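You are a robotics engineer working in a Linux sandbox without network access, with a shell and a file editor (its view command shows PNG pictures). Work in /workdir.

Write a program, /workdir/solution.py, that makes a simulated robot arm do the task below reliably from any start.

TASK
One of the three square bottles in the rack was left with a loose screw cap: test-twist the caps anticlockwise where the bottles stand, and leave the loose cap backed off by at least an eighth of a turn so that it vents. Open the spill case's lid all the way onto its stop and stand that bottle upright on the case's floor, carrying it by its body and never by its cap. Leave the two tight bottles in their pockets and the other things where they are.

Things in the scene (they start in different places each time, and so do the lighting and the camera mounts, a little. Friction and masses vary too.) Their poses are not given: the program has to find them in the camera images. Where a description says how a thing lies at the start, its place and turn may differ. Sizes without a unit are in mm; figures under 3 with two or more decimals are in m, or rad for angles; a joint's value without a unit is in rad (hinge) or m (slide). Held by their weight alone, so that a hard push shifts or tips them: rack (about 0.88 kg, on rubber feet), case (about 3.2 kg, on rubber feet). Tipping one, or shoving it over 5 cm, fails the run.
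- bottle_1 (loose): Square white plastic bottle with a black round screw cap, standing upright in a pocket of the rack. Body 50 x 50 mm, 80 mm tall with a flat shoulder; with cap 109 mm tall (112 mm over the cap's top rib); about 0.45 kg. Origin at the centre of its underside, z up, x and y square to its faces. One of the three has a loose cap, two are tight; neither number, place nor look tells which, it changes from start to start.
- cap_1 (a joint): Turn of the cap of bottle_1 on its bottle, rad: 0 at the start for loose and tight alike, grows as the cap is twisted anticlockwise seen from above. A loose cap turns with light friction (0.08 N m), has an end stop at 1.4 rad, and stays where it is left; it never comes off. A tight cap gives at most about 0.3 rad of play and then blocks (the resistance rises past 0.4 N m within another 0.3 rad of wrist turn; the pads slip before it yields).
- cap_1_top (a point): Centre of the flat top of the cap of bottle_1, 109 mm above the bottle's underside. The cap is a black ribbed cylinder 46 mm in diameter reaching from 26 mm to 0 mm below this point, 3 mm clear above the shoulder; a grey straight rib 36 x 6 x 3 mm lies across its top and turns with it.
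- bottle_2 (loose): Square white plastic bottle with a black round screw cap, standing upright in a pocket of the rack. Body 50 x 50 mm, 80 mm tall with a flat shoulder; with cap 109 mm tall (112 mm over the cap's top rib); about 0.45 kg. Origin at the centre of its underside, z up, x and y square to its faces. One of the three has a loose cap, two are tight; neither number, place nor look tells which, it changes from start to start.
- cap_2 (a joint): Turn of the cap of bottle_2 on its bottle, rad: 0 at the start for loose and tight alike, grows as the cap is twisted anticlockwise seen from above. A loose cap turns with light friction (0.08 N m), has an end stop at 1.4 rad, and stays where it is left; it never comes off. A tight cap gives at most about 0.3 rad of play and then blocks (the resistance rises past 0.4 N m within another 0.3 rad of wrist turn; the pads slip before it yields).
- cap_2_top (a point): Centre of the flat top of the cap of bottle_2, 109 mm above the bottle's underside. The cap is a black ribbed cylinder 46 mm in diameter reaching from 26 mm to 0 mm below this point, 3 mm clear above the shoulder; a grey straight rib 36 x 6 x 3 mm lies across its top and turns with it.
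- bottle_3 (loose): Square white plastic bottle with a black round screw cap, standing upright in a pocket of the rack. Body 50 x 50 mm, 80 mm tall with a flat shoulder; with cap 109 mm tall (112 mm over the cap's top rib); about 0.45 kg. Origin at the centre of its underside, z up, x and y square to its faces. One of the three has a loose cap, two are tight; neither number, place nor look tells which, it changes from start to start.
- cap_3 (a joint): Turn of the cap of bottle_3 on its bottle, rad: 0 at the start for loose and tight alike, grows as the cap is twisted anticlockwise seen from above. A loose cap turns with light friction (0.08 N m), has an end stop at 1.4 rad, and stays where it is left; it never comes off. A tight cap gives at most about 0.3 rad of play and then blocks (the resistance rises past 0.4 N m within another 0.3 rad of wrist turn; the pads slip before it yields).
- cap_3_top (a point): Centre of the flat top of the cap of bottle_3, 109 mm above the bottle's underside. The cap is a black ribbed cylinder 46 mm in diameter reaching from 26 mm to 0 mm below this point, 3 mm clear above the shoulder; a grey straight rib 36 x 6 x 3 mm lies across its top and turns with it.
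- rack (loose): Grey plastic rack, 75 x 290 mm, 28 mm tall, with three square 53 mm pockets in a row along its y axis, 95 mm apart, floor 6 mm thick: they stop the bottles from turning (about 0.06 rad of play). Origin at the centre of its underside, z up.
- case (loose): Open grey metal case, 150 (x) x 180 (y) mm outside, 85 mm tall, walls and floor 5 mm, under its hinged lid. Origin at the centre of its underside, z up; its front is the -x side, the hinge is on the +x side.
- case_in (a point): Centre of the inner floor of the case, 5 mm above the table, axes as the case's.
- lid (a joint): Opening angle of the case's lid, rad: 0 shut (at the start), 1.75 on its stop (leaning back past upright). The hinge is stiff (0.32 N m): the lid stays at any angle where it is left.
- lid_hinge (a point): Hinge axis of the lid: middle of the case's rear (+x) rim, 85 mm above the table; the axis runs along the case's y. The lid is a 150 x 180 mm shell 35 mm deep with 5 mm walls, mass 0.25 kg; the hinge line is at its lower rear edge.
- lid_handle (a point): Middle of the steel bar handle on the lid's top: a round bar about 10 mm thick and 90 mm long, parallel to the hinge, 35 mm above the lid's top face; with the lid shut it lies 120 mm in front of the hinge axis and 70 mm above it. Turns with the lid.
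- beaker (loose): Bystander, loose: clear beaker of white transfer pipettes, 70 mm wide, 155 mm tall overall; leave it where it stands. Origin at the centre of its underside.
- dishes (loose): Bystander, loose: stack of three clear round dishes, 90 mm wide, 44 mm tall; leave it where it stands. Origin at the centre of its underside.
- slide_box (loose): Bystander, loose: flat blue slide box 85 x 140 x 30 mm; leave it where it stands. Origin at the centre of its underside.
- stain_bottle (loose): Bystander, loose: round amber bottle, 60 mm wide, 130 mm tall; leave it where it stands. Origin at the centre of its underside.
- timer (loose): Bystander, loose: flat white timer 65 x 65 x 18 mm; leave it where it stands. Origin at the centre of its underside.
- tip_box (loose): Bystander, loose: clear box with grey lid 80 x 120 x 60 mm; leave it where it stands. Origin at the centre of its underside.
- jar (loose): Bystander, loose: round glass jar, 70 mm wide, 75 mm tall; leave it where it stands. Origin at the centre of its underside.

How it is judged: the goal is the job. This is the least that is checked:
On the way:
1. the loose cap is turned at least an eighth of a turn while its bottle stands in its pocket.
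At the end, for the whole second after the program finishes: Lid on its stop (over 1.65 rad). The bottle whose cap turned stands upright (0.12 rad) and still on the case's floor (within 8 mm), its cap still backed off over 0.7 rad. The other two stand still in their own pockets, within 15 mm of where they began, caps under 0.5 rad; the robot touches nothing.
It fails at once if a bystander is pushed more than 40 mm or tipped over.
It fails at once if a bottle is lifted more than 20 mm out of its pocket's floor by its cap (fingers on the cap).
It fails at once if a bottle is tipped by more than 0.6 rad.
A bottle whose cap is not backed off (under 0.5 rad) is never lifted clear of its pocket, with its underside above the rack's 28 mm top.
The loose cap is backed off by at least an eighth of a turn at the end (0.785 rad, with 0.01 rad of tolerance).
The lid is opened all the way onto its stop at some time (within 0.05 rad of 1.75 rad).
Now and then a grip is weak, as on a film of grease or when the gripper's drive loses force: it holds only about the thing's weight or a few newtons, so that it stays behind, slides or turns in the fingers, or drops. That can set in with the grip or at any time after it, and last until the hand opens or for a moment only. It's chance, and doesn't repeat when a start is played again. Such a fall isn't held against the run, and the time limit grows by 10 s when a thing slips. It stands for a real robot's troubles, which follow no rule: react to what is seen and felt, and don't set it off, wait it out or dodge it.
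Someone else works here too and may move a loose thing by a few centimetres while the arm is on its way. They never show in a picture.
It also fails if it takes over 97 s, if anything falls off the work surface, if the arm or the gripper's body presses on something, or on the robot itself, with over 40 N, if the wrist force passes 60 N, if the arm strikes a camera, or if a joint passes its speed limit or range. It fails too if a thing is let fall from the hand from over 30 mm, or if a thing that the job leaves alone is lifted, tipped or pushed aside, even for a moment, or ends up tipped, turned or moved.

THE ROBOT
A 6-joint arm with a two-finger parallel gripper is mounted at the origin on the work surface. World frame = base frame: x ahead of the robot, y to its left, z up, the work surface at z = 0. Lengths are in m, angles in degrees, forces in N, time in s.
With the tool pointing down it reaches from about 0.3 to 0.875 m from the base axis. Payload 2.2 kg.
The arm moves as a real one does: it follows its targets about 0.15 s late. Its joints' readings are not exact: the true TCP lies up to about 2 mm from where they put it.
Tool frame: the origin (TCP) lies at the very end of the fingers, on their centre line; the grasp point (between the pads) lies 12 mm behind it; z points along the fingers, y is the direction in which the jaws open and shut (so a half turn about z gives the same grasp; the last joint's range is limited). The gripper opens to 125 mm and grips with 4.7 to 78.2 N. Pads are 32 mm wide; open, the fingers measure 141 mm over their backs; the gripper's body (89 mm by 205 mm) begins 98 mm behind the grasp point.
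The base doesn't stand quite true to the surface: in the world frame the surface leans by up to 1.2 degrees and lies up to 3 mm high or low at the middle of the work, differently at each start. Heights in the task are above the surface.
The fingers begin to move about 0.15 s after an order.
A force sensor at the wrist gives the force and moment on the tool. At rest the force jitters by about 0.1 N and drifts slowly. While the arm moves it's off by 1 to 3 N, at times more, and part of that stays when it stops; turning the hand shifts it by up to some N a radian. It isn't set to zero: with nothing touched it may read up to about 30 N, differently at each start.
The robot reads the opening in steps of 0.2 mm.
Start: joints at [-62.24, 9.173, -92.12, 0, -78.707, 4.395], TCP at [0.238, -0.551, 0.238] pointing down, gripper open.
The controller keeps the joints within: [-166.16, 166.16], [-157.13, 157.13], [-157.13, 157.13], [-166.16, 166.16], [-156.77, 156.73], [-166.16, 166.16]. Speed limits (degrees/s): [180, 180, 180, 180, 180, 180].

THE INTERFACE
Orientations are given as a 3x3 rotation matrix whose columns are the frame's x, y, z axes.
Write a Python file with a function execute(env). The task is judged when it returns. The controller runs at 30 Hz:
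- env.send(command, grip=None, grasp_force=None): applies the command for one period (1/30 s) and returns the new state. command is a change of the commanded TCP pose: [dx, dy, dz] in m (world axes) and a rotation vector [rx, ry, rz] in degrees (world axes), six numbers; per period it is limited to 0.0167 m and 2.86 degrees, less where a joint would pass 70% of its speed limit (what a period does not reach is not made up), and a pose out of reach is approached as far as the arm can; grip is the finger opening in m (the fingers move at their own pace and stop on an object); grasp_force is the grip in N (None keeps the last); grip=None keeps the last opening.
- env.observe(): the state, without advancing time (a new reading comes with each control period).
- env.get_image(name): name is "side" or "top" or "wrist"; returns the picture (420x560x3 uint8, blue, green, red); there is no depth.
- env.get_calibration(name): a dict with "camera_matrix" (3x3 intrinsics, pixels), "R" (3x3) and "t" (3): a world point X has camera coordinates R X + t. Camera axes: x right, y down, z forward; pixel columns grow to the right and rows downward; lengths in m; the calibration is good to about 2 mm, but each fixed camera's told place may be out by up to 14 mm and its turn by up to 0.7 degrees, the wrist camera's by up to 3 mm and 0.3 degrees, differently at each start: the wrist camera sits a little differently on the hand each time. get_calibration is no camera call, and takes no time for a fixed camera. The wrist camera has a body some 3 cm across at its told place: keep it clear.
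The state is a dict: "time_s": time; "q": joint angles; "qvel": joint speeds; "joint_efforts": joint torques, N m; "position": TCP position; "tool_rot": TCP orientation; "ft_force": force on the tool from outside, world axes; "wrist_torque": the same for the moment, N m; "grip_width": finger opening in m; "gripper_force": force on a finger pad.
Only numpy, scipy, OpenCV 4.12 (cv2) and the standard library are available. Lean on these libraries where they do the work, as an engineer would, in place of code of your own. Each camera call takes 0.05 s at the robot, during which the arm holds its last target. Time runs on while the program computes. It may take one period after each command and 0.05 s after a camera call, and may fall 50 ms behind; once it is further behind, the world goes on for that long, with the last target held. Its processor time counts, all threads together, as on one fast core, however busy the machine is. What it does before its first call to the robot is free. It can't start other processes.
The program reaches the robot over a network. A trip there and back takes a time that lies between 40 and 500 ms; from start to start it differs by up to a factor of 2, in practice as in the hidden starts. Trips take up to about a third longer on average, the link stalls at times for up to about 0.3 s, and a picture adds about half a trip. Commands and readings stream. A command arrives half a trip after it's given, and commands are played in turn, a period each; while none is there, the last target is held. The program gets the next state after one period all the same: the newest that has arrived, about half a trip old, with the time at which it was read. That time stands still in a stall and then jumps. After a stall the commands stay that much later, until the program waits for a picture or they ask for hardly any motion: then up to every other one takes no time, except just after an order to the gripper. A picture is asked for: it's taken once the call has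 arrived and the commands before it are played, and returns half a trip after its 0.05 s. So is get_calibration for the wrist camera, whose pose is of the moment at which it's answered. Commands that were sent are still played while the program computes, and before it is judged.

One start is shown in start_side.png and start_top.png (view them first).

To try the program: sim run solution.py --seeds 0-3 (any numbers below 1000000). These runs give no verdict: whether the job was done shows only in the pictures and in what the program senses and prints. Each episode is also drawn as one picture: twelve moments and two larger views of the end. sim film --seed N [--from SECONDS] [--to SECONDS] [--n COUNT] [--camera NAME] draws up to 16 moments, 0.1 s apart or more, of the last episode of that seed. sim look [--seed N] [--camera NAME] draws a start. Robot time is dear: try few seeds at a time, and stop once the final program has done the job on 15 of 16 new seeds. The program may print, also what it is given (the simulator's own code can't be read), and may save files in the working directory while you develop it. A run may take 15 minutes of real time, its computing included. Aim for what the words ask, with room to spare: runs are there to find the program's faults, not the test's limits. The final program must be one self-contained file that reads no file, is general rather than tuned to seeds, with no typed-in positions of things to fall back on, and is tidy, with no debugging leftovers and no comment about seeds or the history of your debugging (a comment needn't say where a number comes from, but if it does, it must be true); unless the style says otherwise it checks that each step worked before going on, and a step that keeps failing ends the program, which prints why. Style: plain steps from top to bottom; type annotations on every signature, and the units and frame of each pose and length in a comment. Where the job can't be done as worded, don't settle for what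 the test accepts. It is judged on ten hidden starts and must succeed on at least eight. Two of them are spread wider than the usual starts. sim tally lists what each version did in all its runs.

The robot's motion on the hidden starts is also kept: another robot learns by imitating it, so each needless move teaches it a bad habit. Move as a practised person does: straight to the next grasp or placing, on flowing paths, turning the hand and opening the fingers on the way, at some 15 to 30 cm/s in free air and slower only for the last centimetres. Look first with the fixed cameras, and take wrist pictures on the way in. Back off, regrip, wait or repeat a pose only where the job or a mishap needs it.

```bash
cd /workdir; ls -la; sim --help; sim run --help; sim film --help; sim look --help; nproc; python3 -V
```

View /workdir/start_side.png

View /workdir/start_top.png

```text
total 596
drwxr-xr-x  3 agent agent   4096 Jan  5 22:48 .
drwxr-xr-x 23 root  root    4096 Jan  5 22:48 ..
drwxr-xr-x  2 agent agent   4096 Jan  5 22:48 pics
-rw-r--r--  1 agent agent 268312 Jan  1  1970 start_side.png
-rw-r--r--  1 agent agent 326256 Jan  1  1970 start_top.png
usage: sim [-h] {run,look,film,tally} ...

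positional arguments:
  {run,look,film,tally}

options:
  -h, --help            show this help message and exit
usage: sim run [-h] [--seeds SEEDS] [--film] program

positional arguments:
  program

options:
  -h, --help     show this help message and exit
  --seeds SEEDS
  --film
usage: sim film [-h] [--seed SEED] [--from START] [--to STOP] [--n N]
                [--camera CAMERA]

options:
  -h, --help       show this help message and exit
  --seed SEED
  --from START
  --to STOP
  --n N
  --camera CAMERA
usage: sim look [-h] [--seed SEED] [--camera CAMERA]

options:
  -h, --help       show this help message and exit
  --seed SEED
  --camera CAMERA
4
Python 3.13.15
```

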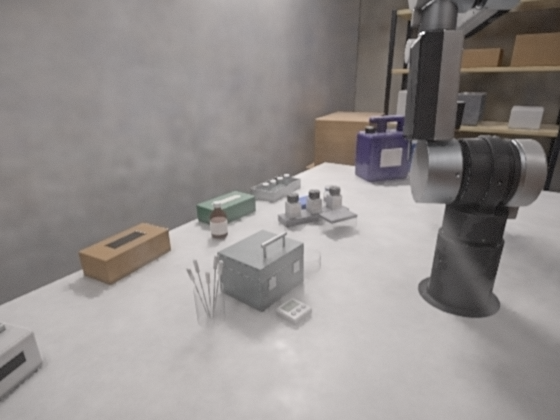

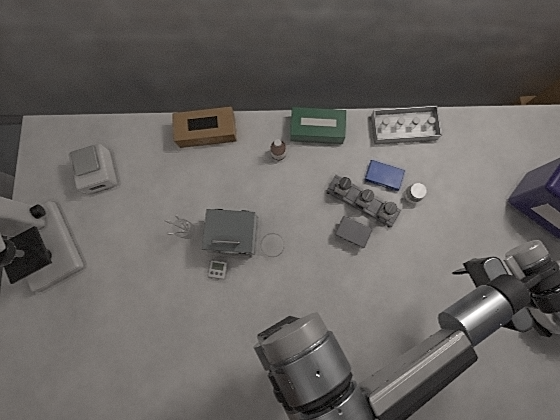

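```bash
cd /workdir; ls -la . pics; sim tally; for s in 0 1 2; do sim look --seed $s; done; sim look --seed 0 --camera wrist; ls pics; python3 -c "import cv2,scipy,numpy;print(cv2.__version__,scipy.__version__,numpy.__version__)"; pip list 2>/dev/null
```

```text
.:
total 596
drwxr-xr-x  3 agent agent   4096 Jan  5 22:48 .
drwxr-xr-x 23 root  root    4096 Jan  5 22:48 ..
drwxr-xr-x  2 agent agent   4096 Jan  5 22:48 pics
-rw-r--r--  1 agent agent 268312 Jan  1  1970 start_side.png
-rw-r--r--  1 agent agent 326256 Jan  1  1970 start_top.png

pics:
total 8
drwxr-xr-x 2 agent agent 4096 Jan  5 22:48 .
drwxr-xr-x 3 agent agent 4096 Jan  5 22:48 ..
no runs yet
picture: /workdir/pics/look_1.png
picture: /workdir/pics/look_2.png
picture: /workdir/pics/look_3.png
picture: /workdir/pics/look_4.png
look_1.png
look_2.png
look_3.png
look_4.png
4.12.0 1.16.1 2.3.5
```

View /workdir/pics/look_1.png

View /workdir/pics/look_4.png

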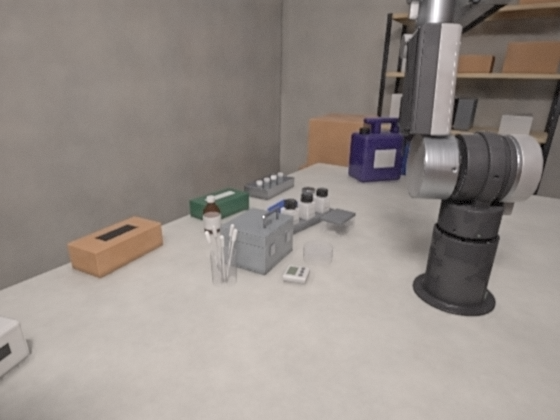

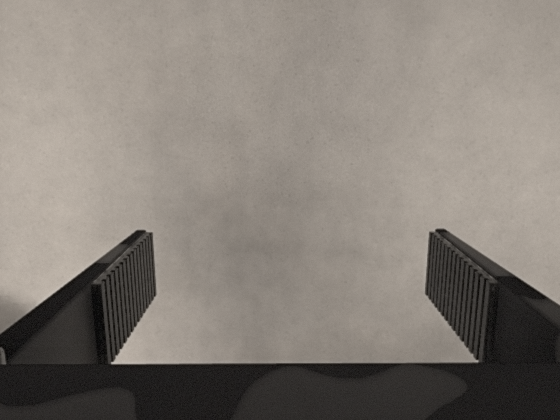

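```bash
cd /workdir; mkdir -p dev data; cat > dev/probe0.py <<'E'
import numpy as np, pickle, time, glob
def execute(env):
    np.set_printoptions(precision=4,suppress=True)
    s=env.observe(); d={'s':s}
    for n in ('top','side','wrist'):
        d[n]=(env.get_image(n),env.get_calibration(n))
        c=d[n][1]; R=np.array(c['R']);t=np.array(c['t'])
        print(n,np.array(c['camera_matrix']).ravel(),R.ravel(),-R.T@t, env.observe()['time_s'])
    print(s)
    pickle.dump(d,open('/workdir/data/p0_%d.pkl'%(time.time()*1000),'wb'))
E
sim run dev/probe0.py --seeds 0-1; ls data pics
for s in $(seq 0 11); do sim look --seed $s --camera top; done
```

```text
seed 0: ran (1.84 s)
  peaks (forces smoothed over 0.04 s; joint_speed as a share of its limit): {'wrist_N': 0.15, 'joint_speed': 0.0}
  printed:
    top [369.9171   0.     285.854    0.     369.9171 206.3774   0.       0.
       1.    ] [-0.013  -0.9999 -0.0106 -0.982   0.0147 -0.1885  0.1887  0.0079 -0.982 ] [0.2798 0.0037 1.4395] 0.1167
    side [357.6914   0.     278.5975   0.     357.6914 211.9176   0.       0.
       1.    ] [-0.8389 -0.5441  0.0143 -0.2152  0.3075 -0.9269  0.4999 -0.7806 -0.3751] [-0.0433  0.9164  0.5326] 0.2583
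    wrist [465.2379   0.     280.6389   0.     465.2379 206.6614   0.       0.
       1.    ] [-0.9181 -0.3963 -0.0005 -0.3866  0.8952  0.222  -0.0875  0.204  -0.9751] [ 0.2694 -0.6136  0.4402] 0.5083
    {'time_s': 0.0, 'q': array([-62.2341,   9.5355, -92.1231,   0.1437, -78.7098,   4.392 ]), 'qvel': array([ 0.1295, -0.0531, -0.0924, -0.0506, -0.1358,  0.0011]), 'joint_efforts': array([ -0.2663, -39.5109,  34.0088,  -1.8782,   0.0182,   0.0076]), 'position': array([ 0.2386, -0.5497,  0.2345]), 'tool_rot': array([[ 0.3963, -0.9181, -0.0008],
           [-0.9181, -0.3963,  0.0068],
           [-0.0066, -0.002 , -1.    ]]), 'ft_force': array([  3.7797,   7.3101, -12.2474]), 'wrist_torque': array([ 0.2299, -0.0123,  0.0646]), 'gripper_force': 0.0, 'grip_width': 0.12509499999999998}
seed 1: ran (1.9 s)
  peaks (forces smoothed over 0.04 s; joint_speed as a share of its limit): {'wrist_N': 0.1, 'joint_speed': 0.0}
  printed:
    top [369.9171   0.     285.854    0.     369.9171 206.3774   0.       0.
       1.    ] [-0.0389 -0.9992 -0.0114 -0.983   0.0403 -0.1789  0.1792  0.0043 -0.9838] [0.2751 0.0346 1.4564] 0.125
    side [357.6914   0.     278.5975   0.     357.6914 211.9176   0.       0.
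       1.    ] [-0.8506 -0.5258 -0.0026 -0.196   0.3217 -0.9263  0.4879 -0.7874 -0.3767] [-0.0351  0.9367  0.5445] 0.2917
    wrist [465.2379   0.     280.6389   0.     465.2379 206.6614   0.       0.
       1.    ] [-0.9182 -0.3962  0.     -0.3859  0.8944  0.2259 -0.0895  0.2074 -0.9742] [ 0.2674 -0.6104  0.4382] 0.5667
    {'time_s': 0.0, 'q': array([-62.2465,   9.1753, -92.7114,   0.1288, -78.7142,   4.395 ]), 'qvel': array([-0.0293,  0.0419, -0.1267, -0.0098,  0.0604,  0.1079]), 'joint_efforts': array([  0.5621, -43.7688,  30.2506,  -1.7153,  -0.0867,   0.0178]), 'position': array([ 0.2362, -0.5458,  0.2328]), 'tool_rot': array([[ 0.3961, -0.9182, -0.0029],
           [-0.9182, -0.3961,  0.0103],
           [-0.0106, -0.0014, -0.9999]]), 'ft_force': array([ 1.1012, -6.9365, -3.1573]), 'wrist_torque': array([0.0241, 0.0063, 0.0081]), 'gripper_force': 0.0, 'grip_width': 0.12509499999999998}
2 run
data:
p0_1799214326724.pkl
p0_1799214326806.pkl

pics:
look_1.png
look_2.png
look_3.png
look_4.png
picture: /workdir/pics/look_5.png
picture: /workdir/pics/look_6.png
picture: /workdir/pics/look_7.png
picture: /workdir/pics/look_8.png
picture: /workdir/pics/look_9.png
picture: /workdir/pics/look_10.png
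picture: /workdir/pics/look_11.png
picture: /workdir/pics/look_12.png
picture: /workdir/pics/look_13.png
picture: /workdir/pics/look_14.png
picture: /workdir/pics/look_15.png
picture: /workdir/pics/look_16.png
```

```bash
cd /workdir; python3 -c "
import cv2,numpy as np
ims=[cv2.resize(cv2.imread(f'pics/look_{i}.png')[100:320,120:460],None,fx=1.6,fy=1.6,interpolation=cv2.INTER_CUBIC) for i in range(5,17)]
cv2.imwrite('m.png',np.vstack([np.hstack(ims[i:i+3]) for i in range(0,12,3)]))"
```

View /workdir/m.png

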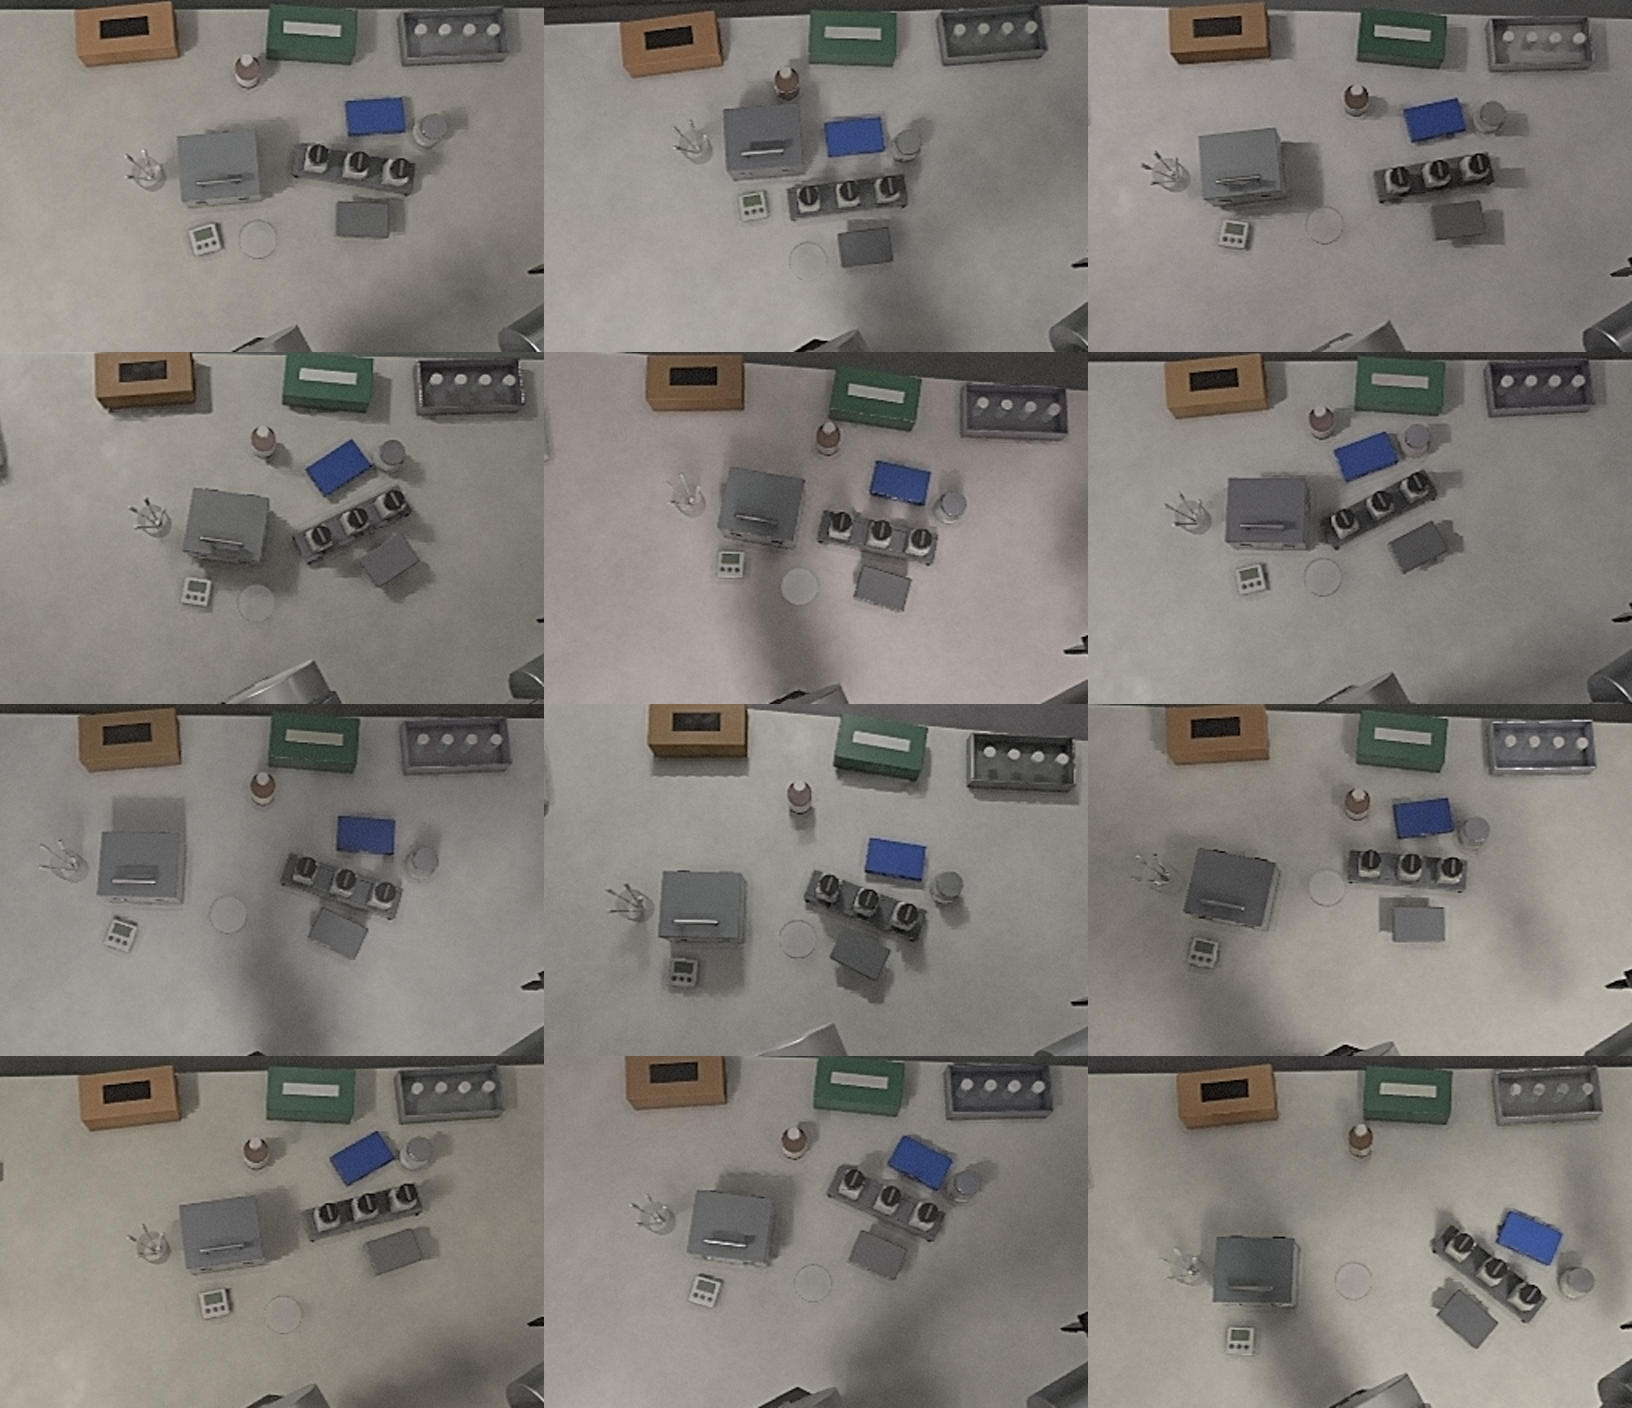

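```bash
cd /workdir; mkdir -p looks; for i in $(seq 0 11); do cp pics/look_$((i+5)).png looks/top_$i.png; done
for s in $(seq 12 59); do f=$(sim look --seed $s --camera top | cut -d' ' -f2); mv $f looks/top_$s.png; done
for s in $(seq 0 11); do f=$(sim look --seed $s --camera wrist | cut -d' ' -f2); mv $f looks/wrist_$s.png; done
python3 -c "
import cv2,numpy as np
ims=[cv2.imread(f'looks/top_{i}.png')[100:320,130:450] for i in range(12,60)]
cv2.imwrite('m.png',np.vstack([np.hstack(ims[i:i+6]) for i in range(0,48,6)]))
ims=[cv2.imread(f'looks/wrist_{i}.png') for i in range(0,9)]
cv2.imwrite('m2.png',np.vstack([np.hstack(ims[i:i+3]) for i in range(0,9,3)]))"
```

View /workdir/m.png

View /workdir/m2.png

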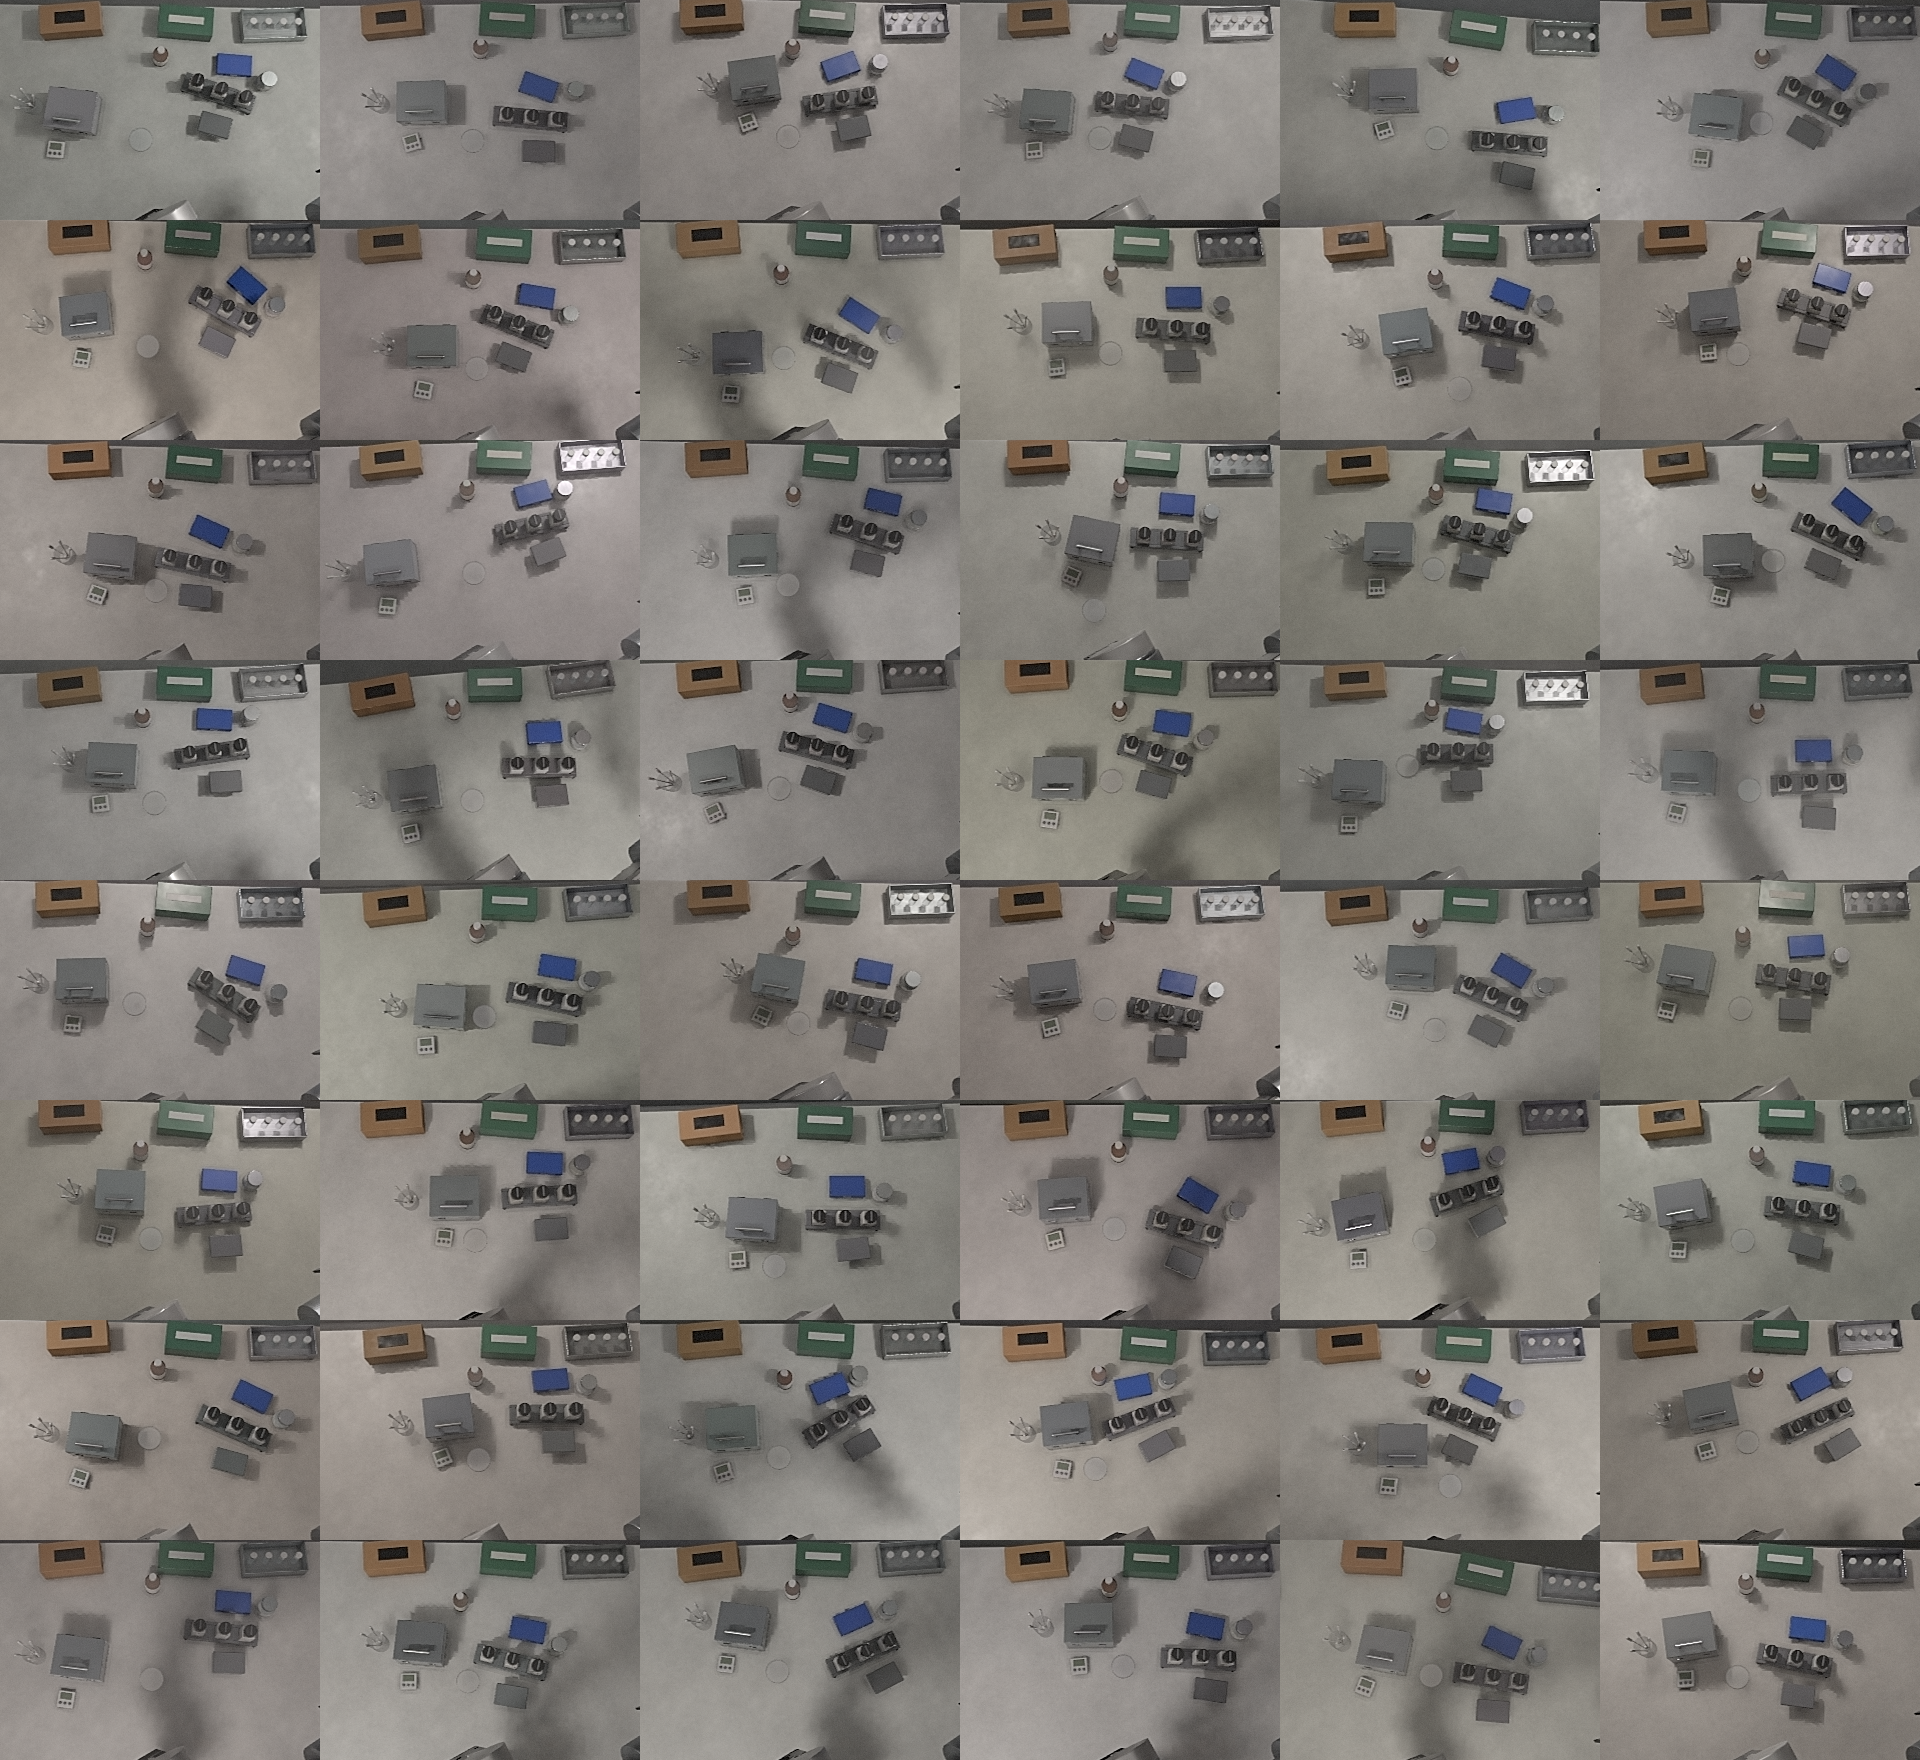

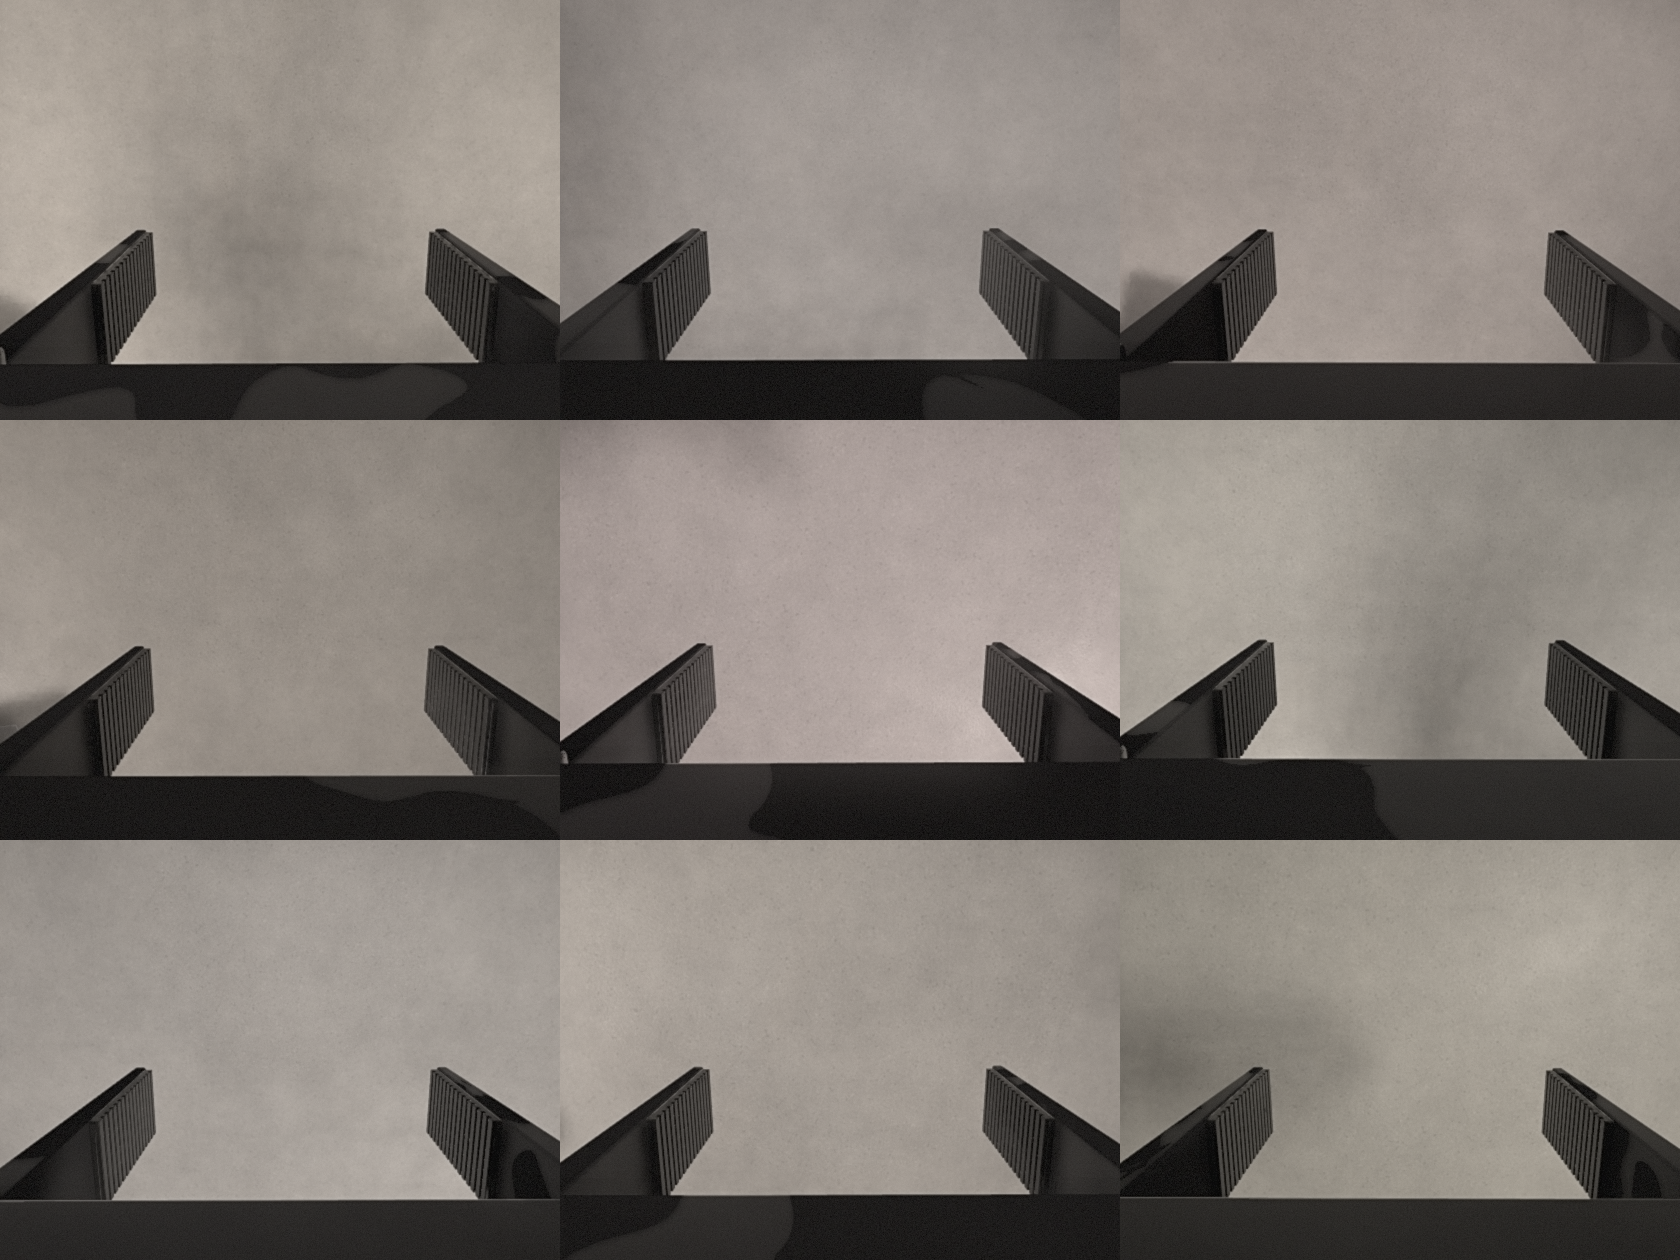

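```bash
cd /workdir; cat > dev/vis0.py <<'E'
import numpy as np, cv2
from scipy.spatial.transform import Rotation
class View:
    def __init__(s,img,K,R,t):
        s.img=img; s.grey=np.log(cv2.cvtColor(img,cv2.COLOR_BGR2GRAY).astype(np.float32)+20); s.K=np.array(K);s.R=np.array(R);s.t=np.array(t)
    def project(s,P):
        c=(np.asarray(P)@s.R.T+s.t)@s.K.T
        return c[...,:2]/c[...,2:]
def plan(view,lo,hi,z,step):
    n=np.ceil((np.array(hi)-lo)/step).astype(int)
    H=view.K@np.column_stack([view.R[:,0]*step,view.R[:,1]*step,view.R@[lo[0],lo[1],z]+view.t])
    g=cv2.warpPerspective(view.grey,H,tuple(n),flags=cv2.INTER_LINEAR|cv2.WARP_INVERSE_MAP,borderMode=cv2.BORDER_REPLICATE)
    g=cv2.GaussianBlur(g,(0,0),0.8)
    d=(cv2.Sobel(g,cv2.CV_32F,1,0)+1j*cv2.Sobel(g,cv2.CV_32F,0,1))/8
    return g,d/(abs(d)+0.03)
def find_rack(view,lo,hi,step):
    g,d=plan(view,lo,hi,0.109,step)
    r=0.023/step;n=int(r*1.4)+2
    yy,xx=np.mgrid[-n:n+1,-n:n+1];rr=np.hypot(xx,yy)+1e-9
    w=np.exp(-(rr-r)**2/1.0);w/=w.sum()
    s=cv2.filter2D(d.real,-1,w*xx/rr)+cv2.filter2D(d.imag,-1,w*yy/rr)
    s=cv2.GaussianBlur(s,(0,0),0.003/step)
    res=[]
    for yaw in np.radians(np.arange(-90,90,2)):
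        o=np.array([-np.sin(yaw),np.cos(yaw)])*0.095/step
        a,b=[cv2.warpAffine(s,np.array([[1,0,k*o[0]],[0,1,k*o[1]]]),s.shape[::-1]) for k in (1,-1)]
        res.append((np.minimum(np.minimum(a,b),s)+(a+b+s)/3)/2)
    return best(np.array(res),np.radians(np.arange(-90,90,2)),lo,step)
def best(res,yaws,lo,step):
    k,j,i=np.unravel_index(res.argmax(),res.shape);v=res.max()
    m=res.max(0).copy();cv2.circle(m,(int(i),int(j)),int(0.04/step),0,-1)
    return np.array([lo[0]+i*step,lo[1]+j*step,yaws[k],v,m.max()])
def find_case(view,lo,hi,step):
    g,d=plan(view,lo,hi,0.120,step)
    d2=d*d/(abs(d)+1e-9)
    res=[];yaws=np.radians(np.arange(-60,61,3))
    n=int(0.125/step)
    for yaw in yaws:
        e=(d2*np.exp(-2j*yaw)).real.astype(np.float32)
        yy,xx=np.mgrid[-n:n+1,-n:n+1]
        u=xx*np.cos(yaw)+yy*np.sin(yaw);v=-xx*np.sin(yaw)+yy*np.cos(yaw)
        a,b=0.075/step,0.09/step
        k=np.exp(-(abs(u)-a)**2)*(abs(v)<b)-np.exp(-(abs(v)-b)**2)*(abs(u)<a)
        res.append(cv2.filter2D(e,-1,k/abs(k).sum(),borderType=cv2.BORDER_CONSTANT))
    return best(np.array(res),yaws,lo,step)
E
cat > dev/t0.py <<'E'
import sys;sys.path.insert(0,'dev')
from vis0 import *
import pickle,glob,time
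np.set_printoptions(precision=3,suppress=True)
c=pickle.load(open(sorted(glob.glob('data/p0*'))[0],'rb'))['top'][1]
ims=[]
for i in range(60):
    v=View(cv2.imread(f'looks/top_{i}.png'),c['camera_matrix'],c['R'],c['t'])
    t=time.process_time()
    r=find_rack(v,np.array([.2,-.7]),[.9,.7],.004);k=find_case(v,np.array([.2,-.7]),[.9,.7],.004)
    print(i,r,k,round(time.process_time()-t,2))
E
python3 dev/t0.py
```

```text
0 [ 0.556 -0.2   -0.209  0.636  0.349] [0.552 0.124 0.105 0.4   0.328] 0.34
1 [ 0.492 -0.076  0.105  0.551  0.318] [0.616 0.12  0.052 0.443 0.406] 0.3
2 [ 0.536 -0.184  0.175  0.649  0.406] [0.556 0.276 0.105 0.622 0.348] 0.31
3 [ 0.548 -0.196  0.454  0.638  0.381] [ 0.532  0.104 -0.157  0.514  0.349] 0.3
4 [ 0.516 -0.148 -0.244  0.664  0.366] [ 0.58   0.124 -0.209  0.491  0.388] 0.3
5 [ 0.588 -0.052  0.454  0.608  0.416] [0.568 0.216 0.    0.546 0.337] 0.32
6 [ 0.524 -0.168 -0.314  0.628  0.346] [ 0.564  0.304 -0.052  0.471  0.359] 0.32
7 [ 0.476 -0.116 -0.384  0.596  0.477] [ 0.472  0.264 -0.052  0.502  0.457] 0.32
8 [ 0.56  -0.12  -0.105  0.675  0.327] [ 0.512  0.296 -0.209  0.584  0.367] 0.28
9 [ 0.588 -0.22   0.244  0.637  0.362] [0.524 0.116 0.105 0.426 0.372] 0.27
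10 [ 0.608 -0.176 -0.454  0.629  0.336] [ 0.54   0.196 -0.105  0.498  0.315] 0.28
11 [ 0.436 -0.308 -0.663  0.538  0.399] [ 0.44   0.24  -0.052  0.56   0.354] 0.29
12 [ 0.604 -0.228 -0.384  0.524  0.419] [ 0.532  0.328 -0.157  0.484  0.372] 0.28
13 [ 0.504 -0.196 -0.105  0.531  0.339] [0.56  0.216 0.    0.477 0.337] 0.29
14 [ 0.572 -0.16   0.14   0.533  0.452] [0.648 0.168 0.157 0.537 0.368] 0.26
15 [ 0.556 -0.044 -0.14   0.43   0.42 ] [ 0.528  0.272 -0.105  0.461  0.319] 0.24
16 [ 0.412 -0.204 -0.105  0.439  0.429] [0.604 0.172 0.    0.425 0.393] 0.3
17 [ 0.572 -0.212 -0.489  0.621  0.322] [ 0.504  0.16  -0.157  0.447  0.329] 0.28
18 [ 0.612 -0.256 -0.559  0.648  0.416] [0.588 0.276 0.105 0.39  0.375] 0.23
19 [ 0.552 -0.144 -0.384  0.503  0.405] [0.468 0.176 0.    0.423 0.363] 0.25
20 [ 0.472 -0.16  -0.384  0.532  0.388] [0.444 0.228 0.052 0.611 0.331] 0.22
21 [ 0.536 -0.208 -0.105  0.635  0.42 ] [0.556 0.196 0.052 0.529 0.375] 0.23
22 [ 0.548 -0.22  -0.209  0.658  0.43 ] [0.52  0.128 0.157 0.566 0.358] 0.22
23 [ 0.62  -0.212 -0.349  0.531  0.496] [0.604 0.168 0.105 0.595 0.379] 0.25
24 [ 0.48  -0.128 -0.244  0.597  0.396] [ 0.512  0.18  -0.105  0.467  0.358] 0.24
25 [ 0.812 -0.412  0.035  0.442  0.414] [0.484 0.332 0.105 0.425 0.354] 0.25
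26 [ 0.6   -0.264 -0.349  0.638  0.322] [0.512 0.172 0.052 0.485 0.387] 0.24
27 [ 0.576 -0.184 -0.07   0.59   0.433] [ 0.568  0.096 -0.209  0.587  0.456] 0.23
28 [ 0.6   -0.144 -0.314  0.547  0.474] [ 0.556  0.188 -0.052  0.566  0.45 ] 0.24
29 [ 0.592 -0.268 -0.454  0.65   0.441] [0.508 0.12  0.    0.504 0.369] 0.25
30 [ 0.604 -0.2    0.14   0.526  0.489] [ 0.552  0.18  -0.052  0.507  0.375] 0.25
31 [ 0.548 -0.232  0.     0.712  0.386] [0.808 0.4   0.157 0.457 0.429] 0.23
32 [ 0.62  -0.068 -0.279  0.58   0.362] [0.532 0.316 0.157 0.604 0.359] 0.26
33 [ 0.596 -0.136 -0.349  0.607  0.347] [0.496 0.228 0.    0.536 0.4  ] 0.24
34 [ 0.604 -0.068  0.     0.502  0.42 ] [ 0.492  0.3   -0.052  0.471  0.424] 0.24
35 [ 0.484 -0.184  0.     0.613  0.348] [ 0.86  -0.128 -0.105  0.369  0.334] 0.25
36 [ 0.516 -0.252 -0.593  0.592  0.436] [0.572 0.288 0.    0.516 0.326] 0.25
37 [ 0.504 -0.248 -0.209  0.642  0.347] [ 0.468  0.148 -0.052  0.488  0.347] 0.24
38 [ 0.476 -0.244 -0.209  0.525  0.458] [ 0.576  0.08  -0.209  0.532  0.331] 0.23
39 [ 0.444 -0.172 -0.209  0.48   0.475] [0.56  0.244 0.105 0.533 0.344] 0.25
40 [ 0.508 -0.196 -0.419  0.574  0.338] [ 0.616  0.108 -0.052  0.494  0.357] 0.26
41 [ 0.576 -0.132 -0.175  0.521  0.392] [ 0.612  0.28  -0.157  0.476  0.377] 0.24
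42 [ 0.52  -0.212  0.07   0.49   0.453] [ 0.6    0.144 -0.052  0.554  0.332] 0.21
43 [ 0.588 -0.232  0.035  0.645  0.355] [0.576 0.096 0.    0.464 0.368] 0.24
44 [ 0.5   -0.164  0.     0.61   0.391] [ 0.496  0.176 -0.052  0.539  0.36 ] 0.27
45 [ 0.468 -0.248 -0.279  0.585  0.358] [0.572 0.208 0.052 0.474 0.342] 0.22
46 [ 0.596 -0.104  0.314  0.621  0.376] [0.508 0.296 0.209 0.473 0.368] 0.21
47 [ 0.536 -0.164 -0.105  0.583  0.41 ] [0.556 0.292 0.157 0.557 0.382] 0.22
48 [ 0.544 -0.288 -0.419  0.639  0.43 ] [ 0.512  0.244 -0.157  0.536  0.336] 0.21
49 [ 0.6   -0.26   0.     0.672  0.379] [0.58  0.12  0.105 0.512 0.332] 0.24
50 [ 0.572 -0.152  0.524  0.593  0.343] [0.536 0.252 0.052 0.359 0.334] 0.22
51 [ 0.584 -0.08   0.349  0.609  0.449] [0.552 0.2   0.105 0.431 0.362] 0.23
52 [ 0.584 -0.096 -0.419  0.565  0.396] [0.472 0.14  0.    0.427 0.362] 0.22
53 [ 0.544 -0.172  0.489  0.513  0.395] [0.62  0.18  0.209 0.512 0.379] 0.25
54 [ 0.604 -0.244 -0.14   0.575  0.314] [ 0.5    0.3   -0.105  0.463  0.338] 0.26
55 [ 0.492 -0.12  -0.279  0.598  0.358] [ 0.56   0.22  -0.105  0.486  0.381] 0.23
56 [ 0.52  -0.24   0.384  0.425  0.334] [ 0.628  0.212 -0.157  0.449  0.342] 0.22
57 [ 0.5   -0.304 -0.07   0.64   0.345] [0.628 0.116 0.    0.505 0.343] 0.24
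58 [ 0.432 -0.196 -0.209  0.58   0.306] [ 0.756 -0.456 -0.157  0.401  0.397] 0.23
59 [ 0.5   -0.136 -0.209  0.634  0.383] [0.584 0.26  0.157 0.637 0.399] 0.24
```

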